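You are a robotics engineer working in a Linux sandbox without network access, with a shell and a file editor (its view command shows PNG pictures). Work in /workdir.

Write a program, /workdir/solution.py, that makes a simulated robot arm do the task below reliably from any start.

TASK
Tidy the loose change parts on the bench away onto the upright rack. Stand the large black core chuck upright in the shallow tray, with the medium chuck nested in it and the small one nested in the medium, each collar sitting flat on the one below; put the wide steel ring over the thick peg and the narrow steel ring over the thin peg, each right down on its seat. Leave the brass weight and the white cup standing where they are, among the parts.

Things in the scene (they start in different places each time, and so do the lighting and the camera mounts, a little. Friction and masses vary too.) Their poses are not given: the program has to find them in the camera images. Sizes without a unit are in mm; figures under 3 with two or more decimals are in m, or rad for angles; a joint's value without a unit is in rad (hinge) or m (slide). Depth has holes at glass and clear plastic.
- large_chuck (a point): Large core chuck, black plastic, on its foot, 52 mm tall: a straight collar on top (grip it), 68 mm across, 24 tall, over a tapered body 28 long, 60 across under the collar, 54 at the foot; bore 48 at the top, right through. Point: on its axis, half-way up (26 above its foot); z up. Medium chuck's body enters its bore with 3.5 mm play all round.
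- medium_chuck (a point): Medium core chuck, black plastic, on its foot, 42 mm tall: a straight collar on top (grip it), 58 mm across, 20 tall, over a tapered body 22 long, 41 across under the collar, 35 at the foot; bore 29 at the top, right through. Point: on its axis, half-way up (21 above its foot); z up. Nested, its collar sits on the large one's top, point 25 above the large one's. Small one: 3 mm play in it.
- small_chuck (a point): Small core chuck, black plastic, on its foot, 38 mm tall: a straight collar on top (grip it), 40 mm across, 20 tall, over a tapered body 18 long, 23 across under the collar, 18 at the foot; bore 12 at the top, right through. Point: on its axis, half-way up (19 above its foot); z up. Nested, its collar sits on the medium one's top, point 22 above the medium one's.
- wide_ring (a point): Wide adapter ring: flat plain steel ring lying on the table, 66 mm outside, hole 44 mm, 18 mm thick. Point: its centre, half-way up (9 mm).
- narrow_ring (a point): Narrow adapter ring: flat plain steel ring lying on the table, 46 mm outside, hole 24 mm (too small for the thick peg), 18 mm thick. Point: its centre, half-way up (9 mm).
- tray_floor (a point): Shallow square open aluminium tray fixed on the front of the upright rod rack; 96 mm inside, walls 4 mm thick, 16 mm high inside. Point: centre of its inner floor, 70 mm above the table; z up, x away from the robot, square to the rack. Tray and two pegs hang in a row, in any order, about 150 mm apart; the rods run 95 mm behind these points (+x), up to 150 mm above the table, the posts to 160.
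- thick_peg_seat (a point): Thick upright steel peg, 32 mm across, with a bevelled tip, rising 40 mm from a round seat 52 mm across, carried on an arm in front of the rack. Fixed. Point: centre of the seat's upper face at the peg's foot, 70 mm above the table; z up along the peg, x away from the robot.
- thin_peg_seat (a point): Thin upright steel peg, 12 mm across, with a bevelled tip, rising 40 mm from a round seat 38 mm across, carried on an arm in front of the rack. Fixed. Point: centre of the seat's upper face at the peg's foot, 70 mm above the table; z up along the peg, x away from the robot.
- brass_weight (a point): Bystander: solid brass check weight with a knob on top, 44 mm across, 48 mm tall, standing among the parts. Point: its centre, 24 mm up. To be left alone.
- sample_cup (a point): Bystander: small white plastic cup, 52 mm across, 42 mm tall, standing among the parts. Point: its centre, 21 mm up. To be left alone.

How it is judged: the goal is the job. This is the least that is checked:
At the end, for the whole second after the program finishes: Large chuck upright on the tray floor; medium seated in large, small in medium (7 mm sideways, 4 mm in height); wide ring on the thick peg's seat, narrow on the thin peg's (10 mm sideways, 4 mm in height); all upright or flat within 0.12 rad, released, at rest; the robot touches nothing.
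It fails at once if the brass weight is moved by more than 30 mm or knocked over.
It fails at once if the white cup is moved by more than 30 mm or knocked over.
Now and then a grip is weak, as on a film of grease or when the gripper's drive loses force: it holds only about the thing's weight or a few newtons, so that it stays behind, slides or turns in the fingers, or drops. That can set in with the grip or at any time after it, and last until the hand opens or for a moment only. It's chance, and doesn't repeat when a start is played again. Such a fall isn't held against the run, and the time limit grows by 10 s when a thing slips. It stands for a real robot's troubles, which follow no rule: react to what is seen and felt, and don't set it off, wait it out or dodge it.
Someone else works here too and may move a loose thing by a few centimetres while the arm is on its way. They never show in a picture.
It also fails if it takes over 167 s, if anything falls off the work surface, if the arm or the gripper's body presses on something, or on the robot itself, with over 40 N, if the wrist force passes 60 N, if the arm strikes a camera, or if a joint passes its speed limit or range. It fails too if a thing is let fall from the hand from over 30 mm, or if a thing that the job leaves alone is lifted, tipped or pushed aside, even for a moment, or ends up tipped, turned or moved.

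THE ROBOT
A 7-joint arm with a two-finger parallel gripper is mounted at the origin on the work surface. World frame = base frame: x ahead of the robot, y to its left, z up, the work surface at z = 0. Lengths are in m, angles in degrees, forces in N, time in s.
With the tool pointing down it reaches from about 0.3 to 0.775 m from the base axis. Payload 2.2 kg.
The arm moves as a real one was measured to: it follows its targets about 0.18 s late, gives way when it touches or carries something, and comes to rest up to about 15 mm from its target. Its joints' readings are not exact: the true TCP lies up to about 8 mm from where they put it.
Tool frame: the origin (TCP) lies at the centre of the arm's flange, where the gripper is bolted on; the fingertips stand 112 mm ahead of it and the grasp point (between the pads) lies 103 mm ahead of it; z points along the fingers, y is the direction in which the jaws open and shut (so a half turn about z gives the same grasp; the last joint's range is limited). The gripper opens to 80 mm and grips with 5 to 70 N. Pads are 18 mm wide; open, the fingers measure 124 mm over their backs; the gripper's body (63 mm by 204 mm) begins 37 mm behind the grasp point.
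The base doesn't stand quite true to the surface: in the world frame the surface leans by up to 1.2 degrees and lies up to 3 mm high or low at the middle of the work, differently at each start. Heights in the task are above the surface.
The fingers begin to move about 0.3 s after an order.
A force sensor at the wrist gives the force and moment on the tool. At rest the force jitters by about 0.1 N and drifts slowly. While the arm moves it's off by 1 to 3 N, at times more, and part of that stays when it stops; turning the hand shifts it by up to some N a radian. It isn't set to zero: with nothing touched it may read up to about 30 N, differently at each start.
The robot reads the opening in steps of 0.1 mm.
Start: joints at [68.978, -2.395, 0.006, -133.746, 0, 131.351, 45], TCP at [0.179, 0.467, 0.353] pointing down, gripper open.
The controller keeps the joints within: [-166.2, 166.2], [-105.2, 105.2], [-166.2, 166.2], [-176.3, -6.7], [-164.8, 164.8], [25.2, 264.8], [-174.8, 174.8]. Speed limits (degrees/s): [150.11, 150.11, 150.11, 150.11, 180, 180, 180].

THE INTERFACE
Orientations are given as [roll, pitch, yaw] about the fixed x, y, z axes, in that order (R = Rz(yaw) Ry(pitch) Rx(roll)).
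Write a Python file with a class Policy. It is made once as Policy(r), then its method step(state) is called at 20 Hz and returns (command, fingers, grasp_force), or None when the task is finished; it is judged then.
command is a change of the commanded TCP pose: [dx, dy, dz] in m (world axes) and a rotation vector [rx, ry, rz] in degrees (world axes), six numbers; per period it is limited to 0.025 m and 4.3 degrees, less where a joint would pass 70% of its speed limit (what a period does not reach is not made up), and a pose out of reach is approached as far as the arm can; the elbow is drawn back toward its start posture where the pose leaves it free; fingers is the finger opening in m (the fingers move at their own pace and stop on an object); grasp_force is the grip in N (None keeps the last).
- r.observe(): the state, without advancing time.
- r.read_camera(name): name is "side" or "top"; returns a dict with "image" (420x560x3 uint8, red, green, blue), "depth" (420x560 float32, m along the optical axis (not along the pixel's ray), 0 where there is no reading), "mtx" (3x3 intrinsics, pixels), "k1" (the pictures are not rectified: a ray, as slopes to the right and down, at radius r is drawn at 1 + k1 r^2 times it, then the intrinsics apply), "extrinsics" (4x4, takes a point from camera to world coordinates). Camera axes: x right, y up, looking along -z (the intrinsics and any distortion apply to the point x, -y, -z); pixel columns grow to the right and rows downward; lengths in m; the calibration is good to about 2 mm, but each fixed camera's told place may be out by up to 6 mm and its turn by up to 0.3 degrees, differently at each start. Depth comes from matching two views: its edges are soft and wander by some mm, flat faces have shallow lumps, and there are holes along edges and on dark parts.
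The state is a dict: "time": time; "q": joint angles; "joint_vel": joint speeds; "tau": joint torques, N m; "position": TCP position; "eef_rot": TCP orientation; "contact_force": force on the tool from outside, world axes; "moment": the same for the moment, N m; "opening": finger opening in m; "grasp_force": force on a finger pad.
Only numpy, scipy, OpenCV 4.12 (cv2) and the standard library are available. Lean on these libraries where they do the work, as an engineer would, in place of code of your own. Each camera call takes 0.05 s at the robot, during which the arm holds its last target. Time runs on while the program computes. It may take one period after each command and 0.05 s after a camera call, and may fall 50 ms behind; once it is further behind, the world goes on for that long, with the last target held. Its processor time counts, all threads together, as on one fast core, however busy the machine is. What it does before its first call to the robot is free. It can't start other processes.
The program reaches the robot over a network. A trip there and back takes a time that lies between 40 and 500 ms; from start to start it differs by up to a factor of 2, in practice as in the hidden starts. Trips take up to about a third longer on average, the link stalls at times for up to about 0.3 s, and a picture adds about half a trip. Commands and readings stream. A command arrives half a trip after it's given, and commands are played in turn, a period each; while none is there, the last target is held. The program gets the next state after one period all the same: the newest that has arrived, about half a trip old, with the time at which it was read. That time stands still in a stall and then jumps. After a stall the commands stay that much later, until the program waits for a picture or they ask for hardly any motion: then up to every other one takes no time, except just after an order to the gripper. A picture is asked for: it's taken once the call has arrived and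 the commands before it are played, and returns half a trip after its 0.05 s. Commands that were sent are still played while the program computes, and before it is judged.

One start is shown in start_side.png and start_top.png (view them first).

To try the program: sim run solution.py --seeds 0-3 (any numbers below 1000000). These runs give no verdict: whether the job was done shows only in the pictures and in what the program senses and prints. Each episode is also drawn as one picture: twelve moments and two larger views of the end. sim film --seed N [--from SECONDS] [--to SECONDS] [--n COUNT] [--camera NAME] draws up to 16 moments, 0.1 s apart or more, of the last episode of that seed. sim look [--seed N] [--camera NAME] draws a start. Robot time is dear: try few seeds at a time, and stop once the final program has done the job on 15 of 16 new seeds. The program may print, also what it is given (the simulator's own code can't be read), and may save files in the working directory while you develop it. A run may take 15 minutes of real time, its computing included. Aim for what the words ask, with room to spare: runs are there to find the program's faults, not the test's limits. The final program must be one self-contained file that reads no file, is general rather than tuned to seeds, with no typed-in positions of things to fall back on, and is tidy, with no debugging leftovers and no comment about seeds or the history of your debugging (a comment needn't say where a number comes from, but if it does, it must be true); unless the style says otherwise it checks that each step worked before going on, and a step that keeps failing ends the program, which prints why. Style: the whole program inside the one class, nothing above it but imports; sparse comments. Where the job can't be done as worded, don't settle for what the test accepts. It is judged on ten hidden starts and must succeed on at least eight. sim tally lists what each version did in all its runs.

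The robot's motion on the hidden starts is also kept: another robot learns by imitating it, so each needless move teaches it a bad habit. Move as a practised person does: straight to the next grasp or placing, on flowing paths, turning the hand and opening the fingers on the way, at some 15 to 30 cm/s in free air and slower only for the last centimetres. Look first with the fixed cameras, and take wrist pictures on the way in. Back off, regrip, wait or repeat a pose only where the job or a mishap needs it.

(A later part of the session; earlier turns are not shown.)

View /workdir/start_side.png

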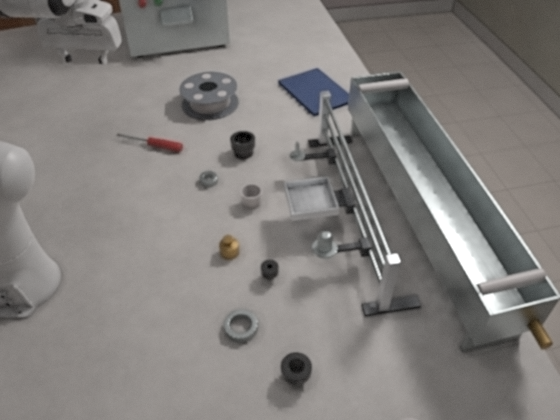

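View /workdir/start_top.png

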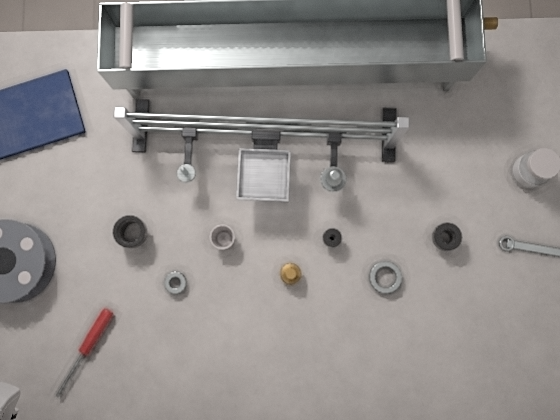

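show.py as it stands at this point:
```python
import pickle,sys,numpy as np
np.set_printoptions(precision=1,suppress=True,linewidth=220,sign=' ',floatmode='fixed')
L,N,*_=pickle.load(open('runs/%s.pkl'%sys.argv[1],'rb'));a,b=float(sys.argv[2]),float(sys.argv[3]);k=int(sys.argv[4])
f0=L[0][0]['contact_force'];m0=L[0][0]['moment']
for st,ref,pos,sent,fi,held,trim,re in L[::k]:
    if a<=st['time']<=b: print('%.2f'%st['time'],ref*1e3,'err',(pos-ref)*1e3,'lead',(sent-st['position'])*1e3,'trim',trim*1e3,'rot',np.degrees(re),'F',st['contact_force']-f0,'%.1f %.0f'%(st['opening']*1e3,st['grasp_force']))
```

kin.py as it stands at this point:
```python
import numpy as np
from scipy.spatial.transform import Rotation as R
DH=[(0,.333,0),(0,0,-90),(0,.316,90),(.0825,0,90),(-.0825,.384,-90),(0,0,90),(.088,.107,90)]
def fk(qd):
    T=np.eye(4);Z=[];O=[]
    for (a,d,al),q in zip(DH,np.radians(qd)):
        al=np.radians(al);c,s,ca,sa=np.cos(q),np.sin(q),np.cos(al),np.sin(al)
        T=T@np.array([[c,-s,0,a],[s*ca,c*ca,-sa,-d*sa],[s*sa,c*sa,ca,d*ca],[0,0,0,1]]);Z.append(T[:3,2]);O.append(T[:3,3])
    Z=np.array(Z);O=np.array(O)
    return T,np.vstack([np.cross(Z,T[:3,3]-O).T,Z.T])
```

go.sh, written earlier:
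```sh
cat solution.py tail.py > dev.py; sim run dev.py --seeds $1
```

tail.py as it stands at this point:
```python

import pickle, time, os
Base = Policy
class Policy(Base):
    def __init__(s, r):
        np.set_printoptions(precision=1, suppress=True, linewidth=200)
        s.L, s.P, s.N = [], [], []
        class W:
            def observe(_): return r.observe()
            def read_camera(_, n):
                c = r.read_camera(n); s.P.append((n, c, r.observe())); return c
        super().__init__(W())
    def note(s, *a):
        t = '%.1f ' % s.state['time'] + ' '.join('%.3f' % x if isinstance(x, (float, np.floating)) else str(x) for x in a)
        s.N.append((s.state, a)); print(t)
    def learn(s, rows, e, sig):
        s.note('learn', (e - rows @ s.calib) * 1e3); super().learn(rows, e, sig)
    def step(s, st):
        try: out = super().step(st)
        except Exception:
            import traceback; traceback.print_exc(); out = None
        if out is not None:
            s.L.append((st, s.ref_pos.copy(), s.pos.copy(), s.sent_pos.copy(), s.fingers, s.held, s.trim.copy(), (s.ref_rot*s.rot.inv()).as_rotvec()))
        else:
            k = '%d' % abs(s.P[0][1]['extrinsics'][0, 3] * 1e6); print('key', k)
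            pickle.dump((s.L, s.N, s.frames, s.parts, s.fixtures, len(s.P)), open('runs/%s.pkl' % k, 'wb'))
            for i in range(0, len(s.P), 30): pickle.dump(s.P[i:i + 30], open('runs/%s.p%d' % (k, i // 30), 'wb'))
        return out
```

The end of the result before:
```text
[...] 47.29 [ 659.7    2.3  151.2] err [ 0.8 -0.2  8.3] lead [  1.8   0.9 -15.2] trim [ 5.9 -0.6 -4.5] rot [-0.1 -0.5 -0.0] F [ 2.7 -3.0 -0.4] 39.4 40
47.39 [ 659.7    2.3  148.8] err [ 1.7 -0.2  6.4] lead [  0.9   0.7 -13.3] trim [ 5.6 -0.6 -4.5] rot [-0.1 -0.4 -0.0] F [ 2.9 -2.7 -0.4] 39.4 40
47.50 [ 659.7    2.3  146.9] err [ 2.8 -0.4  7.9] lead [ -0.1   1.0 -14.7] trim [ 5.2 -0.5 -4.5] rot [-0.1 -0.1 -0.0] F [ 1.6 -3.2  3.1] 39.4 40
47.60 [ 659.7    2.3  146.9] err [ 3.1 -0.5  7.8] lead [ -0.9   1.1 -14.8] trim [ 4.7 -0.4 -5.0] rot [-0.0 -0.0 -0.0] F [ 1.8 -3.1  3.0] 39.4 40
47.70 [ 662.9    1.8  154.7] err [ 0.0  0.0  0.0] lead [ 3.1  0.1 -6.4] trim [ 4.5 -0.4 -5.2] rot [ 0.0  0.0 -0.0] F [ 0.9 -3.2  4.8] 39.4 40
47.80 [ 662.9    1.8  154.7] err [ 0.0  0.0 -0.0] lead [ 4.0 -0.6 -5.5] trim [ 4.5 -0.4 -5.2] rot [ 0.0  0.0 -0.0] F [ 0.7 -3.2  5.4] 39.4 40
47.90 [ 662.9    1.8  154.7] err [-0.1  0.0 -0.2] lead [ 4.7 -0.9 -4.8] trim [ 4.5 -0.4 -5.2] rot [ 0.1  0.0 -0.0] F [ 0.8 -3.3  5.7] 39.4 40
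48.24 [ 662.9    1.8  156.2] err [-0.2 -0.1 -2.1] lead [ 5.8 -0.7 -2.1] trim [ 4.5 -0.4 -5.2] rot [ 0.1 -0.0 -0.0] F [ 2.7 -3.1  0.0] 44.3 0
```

```bash
cd /workdir; sed -i 's/(s.ref_rot\*s.rot.inv()).as_rotvec()))/(s.ref_rot*s.rot.inv()).as_rotvec(), s.sent_rot.as_rotvec()))/' tail.py; sed -i 's/trim,re in/trim,re,*_ in/' show.py; rm runs/*; bash go.sh 1-4 | grep -v -e over -e descend | cut -c1-110
```

```text
seed 1: ran (42.09 s, 0.57 s of it while the program computed)
  printed:
    3.0 track narrow_ring 0.913 [-0.8  0.9  0. ]
    4.4 learn [-3.6  8.8 -3.5]
    6.8 down narrow_ring None [1.8 0.5 1.8]
    7.2 learn [-1.5  0.6  0.3]
    7.6 gripped narrow_ring 0.045 39.734 [1.6 0.  0.2]
    11.3 touch narrow_ring [-0.6  0.1  5.1] [0.7 0.  1.3]
    11.7 learn [-2.7 -0.8 -0.5]
    11.7 left narrow_ring [-0.  -0.1  0. ] [ 0.6 -0.1  0.1] [  -9.6   38.2   -2.7 -101.     2.7  138.    30.4]
    12.8 track wide_ring 0.914 [ 0.3 -0.5  0. ]
    14.5 down wide_ring None [-4.2  2.7  1.7]
    14.8 learn [ 0.4 -0.1 -0.4]
    15.1 gripped wide_ring 0.064 39.967 [ 3.3 -1.3  0. ]
    19.1 touch wide_ring [-2.2 -0.7  5.2] [-0.2 -0.5 -0.4]
    19.5 learn [-0.9  0.1  0.6]
    19.5 left wide_ring [ 0.7 -0.3  0. ] [0.6 0.1 0.1] [  10.3   38.6    3.  -100.5   -2.2  137.8   58.1]
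    20.6 track large_chuck 0.978 [ 0.4 -1.   0. ]
    22.3 down large_chuck None [-2.4 -2.7  1.6]
    22.9 gripped large_chuck 0.066 39.763 [1.1 0.3 1.3]
    27.5 touch large_chuck None [ 0.   0.5 -6.1]
    28.0 learn [ 0.6 -0.2  0.1]
    28.0 left large_chuck [0.1 0.5 0. ] [0.6 0.  0.1] [   2.6   33.2   -1.9 -105.8    1.8  137.9   44.1]
    29.5 track medium_chuck 0.968 [ 0.3 -0.5  0. ]
    32.4 down medium_chuck None [-4.   3.   0.2]
    32.8 learn [-1.7 -0.3  0.2]
    33.1 gripped medium_chuck 0.058 39.990 [-4.  2. -6.]
    37.0 touch medium_chuck [ 0.3 -0.3  6.9] [-3.  -0.1 20.2]
    37.0 MISHAP the medium_chuck did not go down
    40.7 learn [ 0.4 -0.7 -0.3]
    40.7 final narrow_ring [2.5 3.7 0. ] [2.4 3.6 0. ] 0.256
    40.7 final wide_ring [-2.5  2.3  0. ] [-1.9  2.   0. ] 0.239
    40.7 final large_chuck [-4.5 -6.3  0. ] [-4.3 -5.8  0. ] 0.280
    key 420223
seed 2: ran (21.47 s, 0.56 s of it while the program computed)
  printed:
    3.5 track narrow_ring 0.999 [0. 0. 0.]
    5.1 learn [4.5 2.2 5.8]
    7.0 down narrow_ring None [-0.8 -0.6  1.8]
    7.3 learn [-0.8 -0.1  0.2]
    7.7 gripped narrow_ring 0.046 40.001 [-0.8 -0.6  0.6]
    11.6 touch narrow_ring [-1.7 -0.   6.2] [-3.3  0.5  0.8]
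    12.0 learn [-0.1  0.2  0.2]
    12.0 left narrow_ring [-2.3  0.5  0. ] [0.6 0.  0.1] [   3.5   36.2   -1.1 -104.3    2.3  140.6   46.2]
    13.7 track wide_ring 0.971 [-0.2  0.9  0. ]
    16.5 down wide_ring [-1.9  1.   7. ] [ 0.4  1.1 15. ]
    20.1 learn [-0.4  0.2 -1.9]
    20.1 final narrow_ring [-0.7  3.5  0. ] [-3.  4.  0.] 0.282
    key 406939
seed 3: ran (19.02 s, 0.53 s of it while the program computed)
  printed:
    2.6 track narrow_ring 0.976 [-0.6 -0.6  0. ]
    3.8 learn [ 8.  -1.5  0.6]
    5.8 down narrow_ring None [-0.3 -0.3  1.9]
    6.1 learn [ 1.2 -0.4 -0.2]
    6.5 gripped narrow_ring 0.045 40.971 [0.8 0.1 1.5]
    9.7 touch narrow_ring [-5.1 -0.7 17.1] [-1.3 -0.   1.5]
    10.1 learn [-0.8  0.7 -1.2]
    10.1 left narrow_ring [-1.2  0.2  0. ] [0.7 0.1 0.1] [ 14.1  39.1  -3.  -98.7   2.7 138.6  56.4]
    11.1 track wide_ring 0.946 [0.6 0.5 0. ]
    13.8 down wide_ring None [-5.9 -1.5  1.4]
    14.2 learn [1.1 1.2 0.2]
    14.5 gripped wide_ring 0.064 39.975 [-1.7 -0.1  2.3]
    14.5 MISHAP the fingers missed the wide_ring
    17.6 learn [-0.3  1.  -2.3]
    17.6 final narrow_ring [-0.9  3.7  0. ] [-2.1  3.9  0. ] 0.253
    key 399847
seed 4: ran (50.77 s, 0.57 s of it while the program computed)
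  printed:
    2.6 track wide_ring 0.988 [0. 0. 0.]
    3.9 learn [-8.1  0.7 -2.5]
    5.3 down wide_ring None [-6.7 -3.5  1.9]
    5.8 learn [ 0.2 -0.2 -0. ]
    6.1 gripped wide_ring 0.065 39.467 [-0.5 -1.2  1.6]
    9.9 touch wide_ring [-0.6  0.2  4.8] [-1.9 -0.1  1. ]
    10.3 learn [-0.9 -1.3 -0.1]
    10.3 left wide_ring [-2.  -0.9  0. ] [0.7 0.1 0.1] [ 13.7  38.5  -2.8 -99.4   2.6 136.9  55. ]
    12.3 track narrow_ring 0.993 [-0.4  0.1  0. ]
    15.5 down narrow_ring None [-3.6  2.4  1.9]
    15.9 learn [-1.6 -1.4  0. ]
    16.3 gripped narrow_ring 0.046 39.995 [ 2.6 -2.   0.7]
    21.1 touch narrow_ring [-0.7  0.2  4.7] [-0.2 -0.1  0.1]
    21.5 learn [-1.2  0.   0.5]
    21.5 left narrow_ring [ 0.  -0.5  0. ] [ 0.7 -0.   0.1] [  -3.5   37.4    1.4 -101.7   -1.7  138.3   44.3]
    22.5 track large_chuck 0.965 [ 0.4 -0.7  0. ]
    25.5 down large_chuck None [-3.3 -0.8  1. ]
    25.9 learn [-0.4  0.3 -0.2]
    26.1 gripped large_chuck 0.068 39.992 [-1.9 -0.8 -0.2]
    29.7 touch large_chuck [-0.7 -0.   4.6] [0.1 0.3 0.5]
    30.1 learn [ 1.2 -0.3  0.4]
    30.1 left large_chuck [ 0.4 -0.1  0. ] [ 0.7 -0.2  0.1] [-13.1  37.2  -2.3 -97.2   1.  133.6  30.2]
    30.9 track medium_chuck 0.974 [0. 0. 0.]
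    32.5 down medium_chuck None [-2.   0.5  1.1]
    32.9 learn [1.4 0.  0. ]
    33.2 gripped medium_chuck 0.058 39.978 [-1.3  0.3 -1.6]
    37.5 touch medium_chuck [ 0.1 -0.   4.5] [ 2.9 -1.1 -1.1]
    38.1 learn [ 2.  -0.3  0.2]
    38.1 left medium_chuck [ 3.2 -1.3  0. ] [ 0.7 -0.2  0.1] [-14.2  35.6  -1.1 -96.4   0.1 131.5  30.8]
    39.5 track small_chuck 0.988 [0.1 0.6 0. ]
    41.1 down small_chuck None [-5.5 -1.2  1. ]
    42.0 gripped small_chuck 0.039 39.991 [-1.  -0.3 -6. ]
    45.3 touch small_chuck [-1.1  0.3  5.6] [ 1.  -0.3  3.7]
    45.7 learn [ 0.7 -0.1  0.2]
    45.7 left small_chuck [ 1.3 -0.7  0. ] [ 0.7 -0.2  0.2] [-13.7  34.2  -1.4 -95.3  -0.5 128.9  31. ]
    49.4 learn [0.9 0.4 0.4]
    49.4 final wide_ring [1.8 2.1 0. ] [-0.3  1.2  0. ] 0.259
    49.4 final narrow_ring [-1.1  2.8  0. ] [-1.1  2.3  0. ] 0.237
    49.4 final large_chuck [ 5.1 -6.3  0. ] [ 5.5 -6.4  0. ] 0.426
    49.4 final medium_chuck [-0.2 -1.5  0. ] [ 3.  -2.7  0. ] 0.411
    49.4 final small_chuck [2.7 5.  0. ] [4.  4.3 0. ] 0.245
    key 415417
seed 1 drawn, picture: /workdir/pics/film_39_1.png
seed 2 drawn, picture: /workdir/pics/film_39_2.png
seed 3 drawn, picture: /workdir/pics/film_39_3.png
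seed 4 drawn, picture: /workdir/pics/film_39_4.png
4 run
```

View /workdir/pics/film_39_1.png

```bash
cd /workdir; python3 show.py 420223 22 28.3 2 | sed 's/lead.*rot/rot/'; python3 show.py 406939 13.5 16.8 3| sed 's/lead.*rot/rot/'; sim film --seed 2 --from 12.5 --to 17.5 --n 12
```

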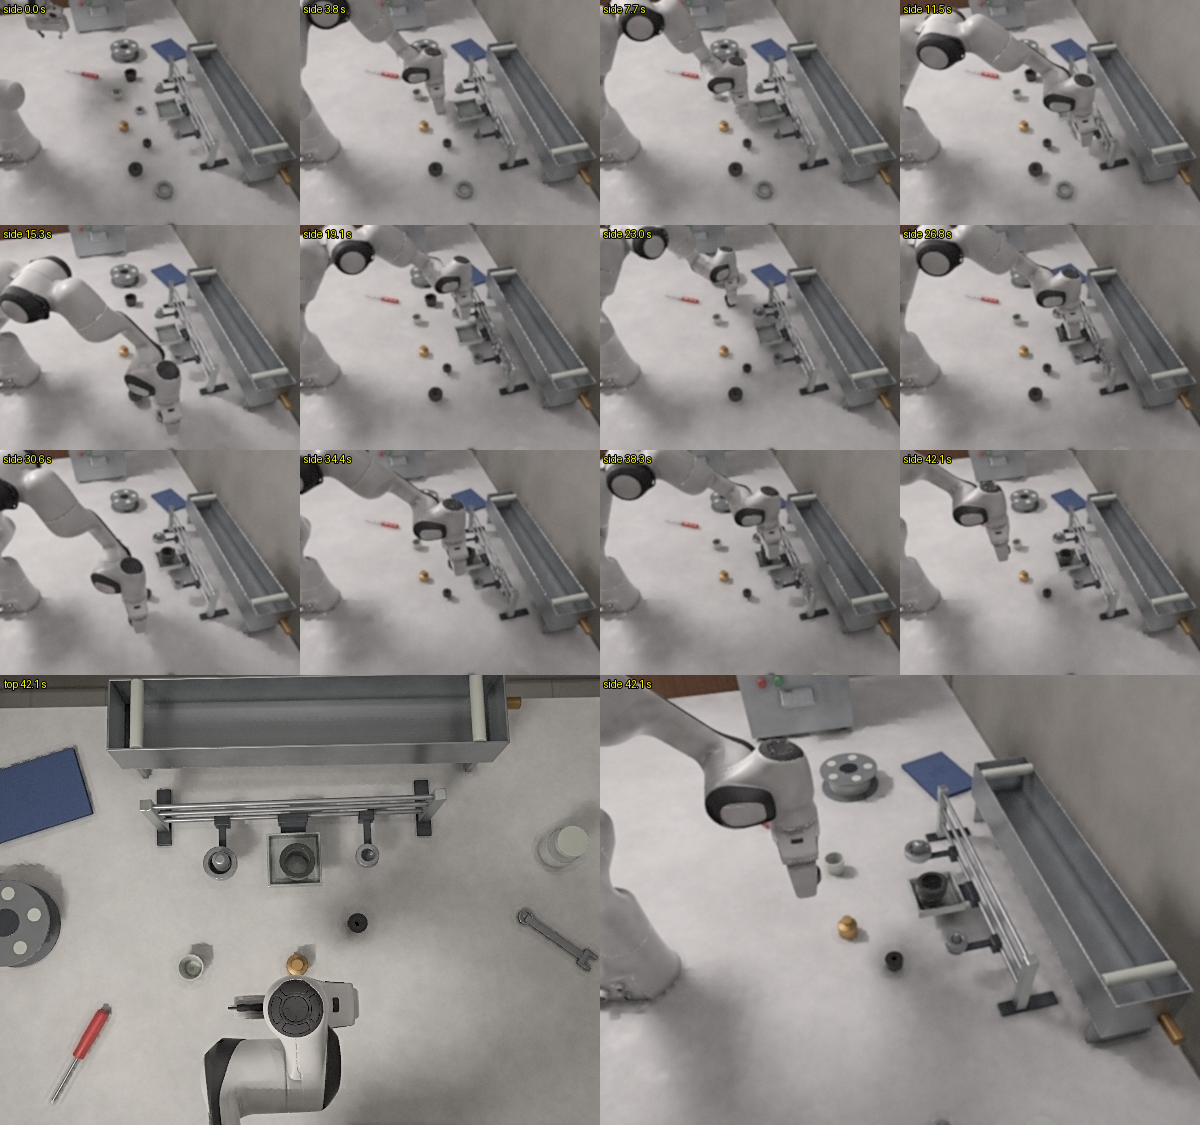

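```text
picture: /workdir/pics/part_0_2.png
Traceback (most recent call last):
  File "/workdir/show.py", line 3, in <module>
    L,N,*_=pickle.load(open('runs/%s.pkl'%sys.argv[1],'rb'));a,b=float(sys.argv[2]),float(sys.argv[3]);k=int(sys.argv[4])
           ~~~~~~~~~~~^^^^^^^^^^^^^^^^^^^^^^^^^^^^^^^^^^^^^^
ModuleNotFoundError: No module named 'program'
Traceback (most recent call last):
  File "/workdir/show.py", line 3, in <module>
    L,N,*_=pickle.load(open('runs/%s.pkl'%sys.argv[1],'rb'));a,b=float(sys.argv[2]),float(sys.argv[3]);k=int(sys.argv[4])
           ~~~~~~~~~~~^^^^^^^^^^^^^^^^^^^^^^^^^^^^^^^^^^^^^^
ModuleNotFoundError: No module named 'program'
```

```bash
cd /workdir; cat > program.py <<'E'
class Policy:
    class Mishap(Exception): pass
E
sed -i 's/s.N.append((s.state, a))/s.N.append((s.state, [str(x) if isinstance(x, Exception) else x for x in a]))/' tail.py
python3 show.py 420223 22 28.3 2 | sed 's/lead.*rot/rot/'; python3 show.py 406939 13.5 16.8 3| sed 's/lead.*rot/rot/'
```

View /workdir/pics/part_0_2.png

```text
22.06 [ 521.1  351.9   40.3] err [-0.3 -3.5 10.9] rot [-0.0 -0.4  0.4] F [-2.1 -0.1 -0.0] 80.0 0
22.18 [ 521.1  351.9   40.0] err [-1.7 -3.2  4.7] rot [-0.0 -0.4  0.3] F [-2.6  0.3 -0.2] 80.0 0
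22.27 [ 521.1  351.9   40.0] err [-2.4 -2.7  1.6] rot [-0.1 -0.5  0.2] F [-2.1 -0.2  0.2] 80.0 0
22.38 [ 521.1  351.9   40.0] err [-3.0 -2.3 -0.2] rot [-0.1 -0.5  0.2] F [-2.6 -0.0  0.0] 80.0 0
22.48 [ 521.1  351.9   40.0] err [-0.0 -0.3  0.4] rot [-0.1 -0.1  0.1] F [-2.5 -0.0  0.0] 80.0 0
22.74 [ 521.1  351.9   40.0] err [ 0.9  0.2  1.2] rot [-0.1  0.0  0.1] F [-2.4  0.0  0.0] 75.3 0
22.84 [ 521.1  351.9   40.0] err [ 1.1  0.2  1.3] rot [-0.1  0.1  0.1] F [-2.5  0.4  1.2] 66.4 40
22.94 [ 521.1  351.9   44.5] err [ 1.1  0.2 -3.2] rot [-0.1  0.1  0.1] F [-2.3  0.3  1.3] 66.3 40
23.04 [ 521.2  351.6   55.0] err [  0.9   0.6 -13.7] rot [-0.1  0.1  0.1] F [-2.5 -0.2  0.7] 66.0 37
23.14 [ 521.9  349.6   71.3] err [  0.3   2.6 -30.1] rot [-0.0  0.1  0.1] F [-2.6  0.3  1.1] 66.0 31
23.25 [ 524.2  342.8   92.6] err [ -1.7   9.5 -50.7] rot [-0.0  0.1  0.1] F [-2.8 -0.0 -1.9] 66.0 31
23.35 [ 529.0  328.6  115.5] err [ -4.8  24.1 -68.5] rot [ 0.0  0.2  0.1] F [-3.4 -0.1 -2.4] 66.0 31
23.44 [ 535.6  309.1  134.4] err [ -8.6  42.8 -76.2] rot [ 0.1  0.4  0.2] F [-3.1  0.7 -2.9] 66.0 31
23.54 [ 543.3  286.3  148.7] err [-11.2  61.5 -70.8] rot [ 0.2  0.6  0.2] F [-3.3  1.5 -2.5] 66.0 31
23.64 [ 551.5  261.8  159.4] err [-11.2  75.5 -57.1] rot [ 0.3  0.8  0.2] F [-3.9  1.3 -1.7] 66.0 31
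23.74 [ 560.1  236.3  167.2] err [ -9.4  83.2 -41.2] rot [ 0.4  0.9  0.3] F [-2.8  0.6 -0.5] 66.0 31
23.84 [ 568.9  210.3  172.5] err [ -8.4  85.1 -27.9] rot [ 0.6  0.8  0.4] F [-2.7  0.3 -0.3] 66.0 31
23.93 [ 577.8  184.0  175.6] err [ -9.2  86.5 -19.4] rot [ 0.8  0.6  0.6] F [-2.2  0.2 -0.5] 66.0 31
24.04 [ 586.8  157.5  177.0] err [-10.0  82.5 -12.4] rot [ 1.0  0.4  0.6] F [-2.0  0.8 -0.8] 66.0 31
24.14 [ 595.7  130.9  176.6] err [-13.0  80.6  -8.2] rot [ 1.0  0.3  0.7] F [-3.4  0.7 -0.4] 66.0 31
24.24 [ 604.6  104.5  174.5] err [-16.1  79.1  -4.0] rot [ 1.0  0.2  0.7] F [-2.3 -0.3 -0.7] 66.0 31
24.34 [ 613.3   78.7  170.4] err [-18.3  77.7   1.0] rot [ 1.0  0.1  0.7] F [-1.8 -1.4 -0.7] 66.0 31
24.44 [ 620.7   56.9  164.9] err [-19.7  72.7   6.7] rot [ 1.0  0.1  0.7] F [-2.1  0.1 -0.8] 66.0 31
24.53 [ 626.5   39.7  158.3] err [-21.2  65.3  13.2] rot [ 1.0  0.1  0.6] F [-2.1  0.3 -1.5] 66.0 31
24.64 [ 630.6   27.6  150.7] err [-21.9  49.8  18.2] rot [ 0.9 -0.2  0.7] F [-2.6 -0.4 -1.3] 66.0 31
24.73 [ 632.7   21.3  143.1] err [-20.7  36.0  21.3] rot [ 0.8 -0.3  0.7] F [-2.2 -0.3 -1.2] 66.0 31
24.84 [ 633.2   20.0  138.0] err [-16.5  19.1  19.0] rot [ 0.8 -0.3  0.6] F [-2.8 -0.6 -1.1] 66.0 31
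24.94 [ 633.2   20.0  138.0] err [-12.6   7.4  10.8] rot [ 0.8 -0.3  0.5] F [-2.3 -0.4 -1.6] 66.0 31
25.04 [ 633.2   20.0  138.0] err [-9.9  0.7  2.3] rot [ 0.8 -0.4  0.5] F [-2.4 -0.8 -1.4] 66.0 31
25.14 [ 633.2   20.0  138.0] err [-8.1 -1.4 -4.1] rot [ 0.9 -0.5  0.4] F [-2.4 -0.4 -1.6] 66.0 31
25.23 [ 633.2   20.0  138.0] err [-5.4 -0.9 -6.4] rot [ 0.9 -0.4  0.3] F [-2.8  0.0 -1.4] 66.0 31
25.34 [ 633.2   20.0  136.5] err [-1.8  0.3 -4.2] rot [ 0.8 -0.1  0.2] F [-2.5  0.1 -1.6] 66.0 31
25.44 [ 633.2   20.0  132.0] err [ 0.0  1.3  1.9] rot [ 0.8  0.1  0.1] F [-2.7 -0.0 -1.0] 66.0 31
25.54 [ 633.2   20.0  127.5] err [ 1.0  1.9  7.4] rot [ 0.8  0.2  0.1] F [-2.4  0.0 -1.4] 66.0 31
25.64 [ 633.2   20.0  123.0] err [  1.0   2.1  11.6] rot [ 0.7  0.2  0.1] F [-2.5 -0.0 -1.1] 66.0 31
25.75 [ 633.2   20.0  118.5] err [  0.1   1.8  13.3] rot [ 0.7 -0.0  0.1] F [-2.3  0.1 -1.2] 66.0 31
25.85 [ 633.2   20.0  115.0] err [-1.3  1.3 12.0] rot [ 0.7 -0.5  0.2] F [-2.2  0.2 -1.1] 66.0 31
25.94 [ 633.2   20.0  112.5] err [-2.5  0.9  9.5] rot [ 0.6 -0.8  0.2] F [-2.3 -0.1 -1.2] 66.0 31
26.04 [ 633.2   20.0  110.0] err [-2.4  0.6  6.7] rot [ 0.6 -0.8  0.3] F [-2.4 -0.2 -1.3] 66.0 31
26.14 [ 633.2   20.0  107.5] err [-1.7  0.5  4.7] rot [ 0.6 -0.6  0.3] F [-2.9 -0.3 -1.6] 66.0 31
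26.23 [ 633.2   20.0  105.1] err [-0.9  0.5  5.8] rot [ 0.5 -0.4  0.3] F [-3.0  0.2  1.2] 66.0 31
26.34 [ 633.2   20.0  103.3] err [-0.4  0.5  7.4] rot [ 0.5 -0.3  0.3] F [-3.2  0.2  2.1] 66.0 31
26.44 [ 633.2   20.0  103.3] err [-0.1  0.5  7.3] rot [ 0.4 -0.2  0.3] F [-3.7 -0.1  2.9] 66.0 31
26.54 [ 633.2   20.0  103.3] err [ 0.2  0.5  6.6] rot [ 0.4 -0.1  0.3] F [-3.3 -0.4  2.8] 66.0 31
26.64 [ 633.2   20.0  103.3] err [ 0.6  0.5  5.5] rot [ 0.3 -0.0  0.4] F [-3.0 -0.2  3.3] 66.0 31
26.74 [ 633.2   20.0  103.3] err [ 0.7  0.5  4.6] rot [ 0.3  0.0  0.4] F [-2.8 -0.4  3.0] 66.0 31
26.80 [ 633.2   20.0  103.3] err [ 0.7  0.5  4.1] rot [ 0.2  0.0  0.4] F [-2.6 -0.5  3.1] 66.0 31
26.94 [ 633.2   20.0  103.3] err [ 0.5  0.5  3.6] rot [ 0.2 -0.0  0.4] F [-2.2 -0.2  2.9] 66.0 31
27.04 [ 633.2   20.0  103.3] err [ 0.5  0.5  3.5] rot [ 0.2 -0.0  0.4] F [-2.1 -0.2  3.0] 66.0 31
27.14 [ 633.2   20.0  103.3] err [ 0.5  0.5  3.5] rot [ 0.1 -0.0  0.4] F [-2.2 -0.3  2.9] 66.0 31
27.23 [ 633.2   20.0  103.3] err [ 0.5  0.5  3.4] rot [ 0.1 -0.0  0.4] F [-2.0 -0.2  2.9] 66.0 31
27.34 [ 633.2   20.0  103.3] err [ 0.3  0.5  2.9] rot [ 0.1 -0.1  0.4] F [-1.9 -0.1  2.8] 66.0 31
27.44 [ 633.2   20.0  103.3] err [ 0.1  0.5  2.4] rot [ 0.1 -0.1  0.4] F [-2.2  0.2  2.7] 66.0 31
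27.54 [ 633.2   20.0  103.3] err [ 0.0  0.5  1.9] rot [ 0.1 -0.1  0.4] F [-2.1 -0.0  2.8] 66.0 31
27.64 [ 633.2   20.0  103.3] err [ 0.1  0.6  1.4] rot [ 0.1 -0.1  0.4] F [-3.5 -0.0  3.9] 65.9 40
27.75 [ 633.2   20.0  103.3] err [ 0.2  0.5  1.6] rot [ 0.1 -0.1  0.4] F [-4.0  0.2  4.6] 65.9 40
28.12 [ 633.2   20.0  103.3] err [ 0.2  0.6  0.5] rot [ 0.0 -0.1  0.4] F [-2.3  0.2  0.6] 70.6 0
28.22 [ 633.2   20.0  107.8] err [-0.0  0.4 -7.3] rot [ 0.1 -0.1  0.4] F [-2.3  0.4 -0.1] 78.3 0
13.54 [ 559.7 -225.4   96.8] err [ 22.7  32.8  12.6] rot [ 0.7 -0.6  0.5] F [-1.1 -0.1 -0.5] 79.8 0
13.83 [ 546.3 -261.4   81.4] err [ 24.7  43.7  20.7] rot [ 0.6 -0.6  0.6] F [-1.4 -2.1 -0.3] 80.0 0
13.98 [ 535.8 -289.5   66.0] err [ 29.3  57.7  30.0] rot [ 0.6 -0.5  0.2] F [-0.2  0.9  0.5] 80.0 0
14.13 [ 529.3 -307.2   51.9] err [ 22.8  48.3  31.6] rot [ 0.6 -0.5  0.2] F [ 0.0 -0.1  1.0] 80.0 0
14.28 [ 527.0 -313.4   40.7] err [  7.7  25.7  26.5] rot [ 0.5 -0.8  0.4] F [-1.6 -1.0 -0.2] 80.0 0
14.43 [ 526.8 -313.7   39.0] err [-2.0  8.1 14.4] rot [ 0.5 -0.9  0.4] F [-1.1 -1.9 -0.3] 80.0 0
14.58 [ 526.8 -313.7   39.0] err [-4.2  1.8  2.9] rot [ 0.7 -0.8  0.3] F [-1.4 -0.5 -0.4] 80.0 0
14.73 [ 526.8 -313.7   39.0] err [-1.4  3.6 -0.8] rot [ 0.6 -0.7  0.1] F [-1.2 -0.3 -0.4] 80.0 0
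14.88 [ 526.8 -313.7   39.0] err [ 4.3  3.0  0.9] rot [ 0.7 -0.2 -0.1] F [-0.7 -0.5 -0.1] 80.0 0
15.03 [ 526.8 -313.7   39.0] err [ 6.9  1.2  2.9] rot [ 0.9  0.1 -0.1] F [-0.9 -0.7  0.4] 80.0 0
15.18 [ 526.8 -313.7   39.0] err [ 5.8  0.6  2.3] rot [ 0.8 -0.0  0.1] F [-1.4 -0.4  0.0] 80.0 0
15.33 [ 526.8 -313.7   39.0] err [ 5.1  0.5  1.5] rot [ 0.6 -0.1  0.1] F [-1.1 -0.3  0.0] 80.0 0
15.48 [ 526.8 -313.7   39.0] err [ 4.8  0.4  1.1] rot [ 0.5 -0.1  0.2] F [-0.9 -0.5  0.4] 80.0 0
15.63 [ 526.8 -313.7   39.0] err [ 4.7  0.2  1.1] rot [ 0.5 -0.0  0.3] F [-1.0 -0.3  0.3] 80.0 0
15.78 [ 526.8 -313.7   39.0] err [ 4.5 -0.0  1.1] rot [ 0.4 -0.0  0.3] F [-0.9 -0.4  0.2] 80.0 0
15.93 [ 526.8 -313.7   37.5] err [ 4.4 -0.3  2.6] rot [ 0.4  0.0  0.4] F [-1.0 -0.2  0.2] 80.0 0
16.07 [ 526.8 -313.7   27.5] err [ 4.2 -0.5 12.5] rot [ 0.3  0.1  0.4] F [-1.1 -0.3  0.4] 80.0 0
16.23 [ 526.8 -313.7   19.6] err [ 3.3 -0.2 18.5] rot [ 0.2 -0.1  0.5] F [-0.2 -1.2  0.6] 80.0 0
16.38 [ 526.8 -313.7   14.7] err [  0.4   1.4  15.9] rot [-0.2 -0.6  0.5] F [-1.1 -1.0  0.3] 80.0 0
16.53 [ 527.3 -312.6   27.0] err [ 0.0  0.0  0.0] rot [-0.1 -0.4  0.5] F [-2.7  0.5  7.3] 80.0 4
16.68 [ 527.3 -312.6   27.0] err [ 1.0 -0.6 -0.1] rot [ 0.1 -0.1  0.5] F [-2.8  0.3  5.5] 80.0 3
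16.79 [ 527.3 -312.6   27.0] err [ 1.1 -0.6  0.0] rot [ 0.1 -0.1  0.5] F [-2.0 -0.5  2.5] 80.0 1
```

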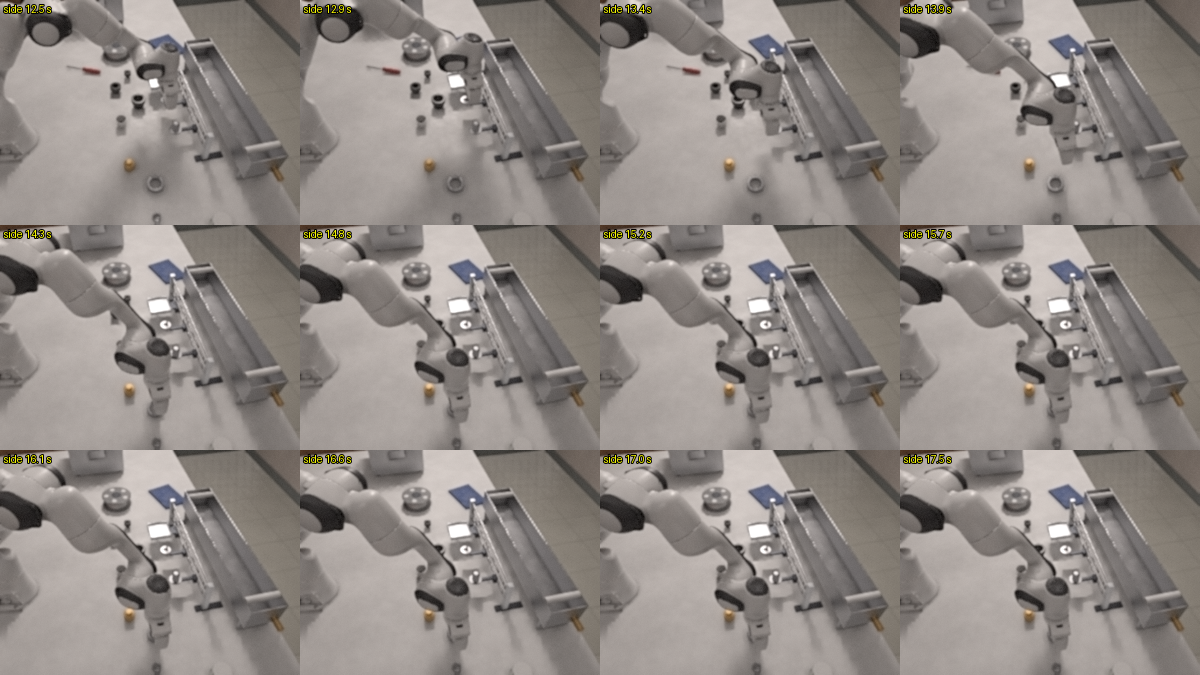

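```bash
cd /workdir; cat > dyn.py <<'E'
import numpy as np
from kin import *
MASS=[4.97,.647,3.229,3.588,1.226,1.667,.736+.73]
COM=[(.004,.002,-.048),(-.003,-.029,.003),(.028,.039,-.067),(-.053,.104,.027),(-.012,.041,-.038),(.060,-.014,-.011),(.005,-.002,-.005)]
INE=[.01,.02,.03,.025,.025,.004,.008]
def dyn(qd):
    T=np.eye(4);Z=[];O=[];M=np.eye(7)*.1;g=np.zeros(7)
    for i,((a,d,al),q) in enumerate(zip(DH,np.radians(qd))):
        al=np.radians(al);c,s,ca,sa=np.cos(q),np.sin(q),np.cos(al),np.sin(al)
        T=T@np.array([[c,-s,0,a],[s*ca,c*ca,-sa,-d*sa],[s*sa,c*sa,ca,d*ca],[0,0,0,1]]);Z.append(T[:3,2]);O.append(T[:3,3])
        p=T[:3,:3]@COM[i]+T[:3,3];Jv=np.zeros((3,7));Jw=Jv.copy();Jv[:,:i+1]=np.cross(Z,p-np.array(O)).T;Jw[:,:i+1]=np.array(Z).T
        M+=MASS[i]*Jv.T@Jv+INE[i]*Jw.T@Jw;g+=MASS[i]*9.81*Jv[2]
    return M,g
E
cat > fit4.py <<'E'
import pickle,glob,numpy as np
from dyn import *
from scipy.optimize import least_squares
np.set_printoptions(precision=3,suppress=True,linewidth=200)
W={None:0,'wide_ring':2.6,'narrow_ring':1.7,'large_chuck':1.,'medium_chuck':.7,'small_chuck':.3}
logs=[pickle.load(open(f,'rb'))[0] for f in sorted(glob.glob('runs/*.pkl'))]
def prep(L):
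    t=np.array([l[0]['time'] for l in L]);V=np.radians([l[0]['joint_vel'] for l in L]);Q=np.radians([l[0]['q'] for l in L]);S=np.zeros_like(V)
    for i in range(1,len(V)):S[i]=np.clip(S[i-1]+(Q[i]-Q[i-1])/.001,-1,1)
    F=np.array([l[0]['contact_force'] for l in L]);F=F-np.median(F,0)
    I=[i for i in range(8,len(L)-2) if abs(t[i+1]-t[i-6]-.35)<.03 and abs(V[i][[1,3,5]]).min()>.02 and F[i,2]<2]
    return [(L,i,S[i],V[i],(V[i+1]-V[i-1])/(t[i+1]-t[i-1]),fk(L[i][0]['q'])[1],dyn(L[i][0]['q'])[0]) for i in I]
for sel in([0,1,2,3],):
  D=sum([prep(logs[k]) for k in sel],[]);print(len(D))
  S,V,A,J,M=[np.array([d[k] for d in D]) for k in(2,3,4,5,6)];Jt=J.transpose(0,2,1);w=np.array([W[d[0][d[1]][5]] for d in D])
  for lag in(1,2,3,4,5):
    E=np.array([np.r_[L[i-lag][3]-L[i][0]['position'],(R.from_rotvec(L[i-lag][8])*R.from_euler('xyz',L[i][0]['eef_rot'],degrees=True).inv()).as_rotvec()] for L,i,*_ in D])
    Kq=np.diag([40,30,50,25,35,25,10.])
    def res(x):
        K=Jt@np.diag([x[0]*100]*3+[x[1]]*3)@J+Kq
        tq=x[2:9]*S+x[9:16]*V+(Jt@np.diag([x[16]]*3+[x[17]]*3)@J@V[...,None])[...,0]+x[18]*(M@A[...,None])[...,0]+x[19]*w[:,None]*J[:,2]
        return (((J@np.linalg.solve(K,tq[...,None]))[...,0]-E+np.r_[x[20:23],0,0,0]*1e-3)*[1,1,1,.2,.2,.1]).ravel()*1e3
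    r=least_squares(res,np.r_[7,15,np.ones(7),4,6,5,5,3,2,1,37,2,1,1,0,0,0],loss='soft_l1')
    print(lag,r.x[:2],r.x[2:9],r.x[9:18],r.x[18:],np.median(abs(r.fun.reshape(-1,6)),0),r.cost)
E
python3 fit4.py
```

```text
576
1 [ 4.492 12.186] [ 0.647  2.002 -0.124  1.283  0.543  0.495  0.308] [18.281  7.281 29.161 10.288 10.532  4.906  3.178 86.733  2.771] [ 2.658  1.773 -3.204 -0.668 -0.645] [3.338 3.429 3.131 1.095 0.745 0.582] 8140.5957111137905
2 [ 4.239 12.02 ] [0.612 1.783 0.121 1.255 0.566 0.466 0.327] [15.028  6.856 19.851  8.806  9.212  4.062  2.702 65.816  2.171] [ 1.922  1.511 -2.424 -0.407 -0.567] [2.317 2.579 2.35  1.019 0.567 0.5  ] 5782.517037369189
3 [ 4.045 12.185] [0.496 1.552 0.29  1.256 0.579 0.438 0.344] [12.017  6.361 12.524  7.287  7.92   3.15   2.223 46.622  1.636] [ 1.294  1.307 -1.64  -0.279 -0.615] [1.57  1.817 1.777 0.964 0.403 0.453] 4272.316865972859
4 [ 3.799 13.544] [0.288 1.34  0.365 1.166 0.592 0.422 0.374] [ 9.23   5.586  6.385  5.875  6.311  2.206  1.769 28.285  1.231] [ 0.728  1.036 -0.856 -0.175 -0.607] [1.269 1.474 1.494 0.975 0.354 0.473] 3817.602089748392
5 [ 4.145 16.32 ] [0.232 1.272 0.334 1.279 0.623 0.421 0.416] [ 6.715  4.661  2.719  4.406  4.268  1.062  1.35  13.813  0.772] [ 0.371  0.966 -0.577 -0.025 -0.735] [1.508 1.7   1.805 0.935 0.421 0.508] 3964.6390849829313
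```

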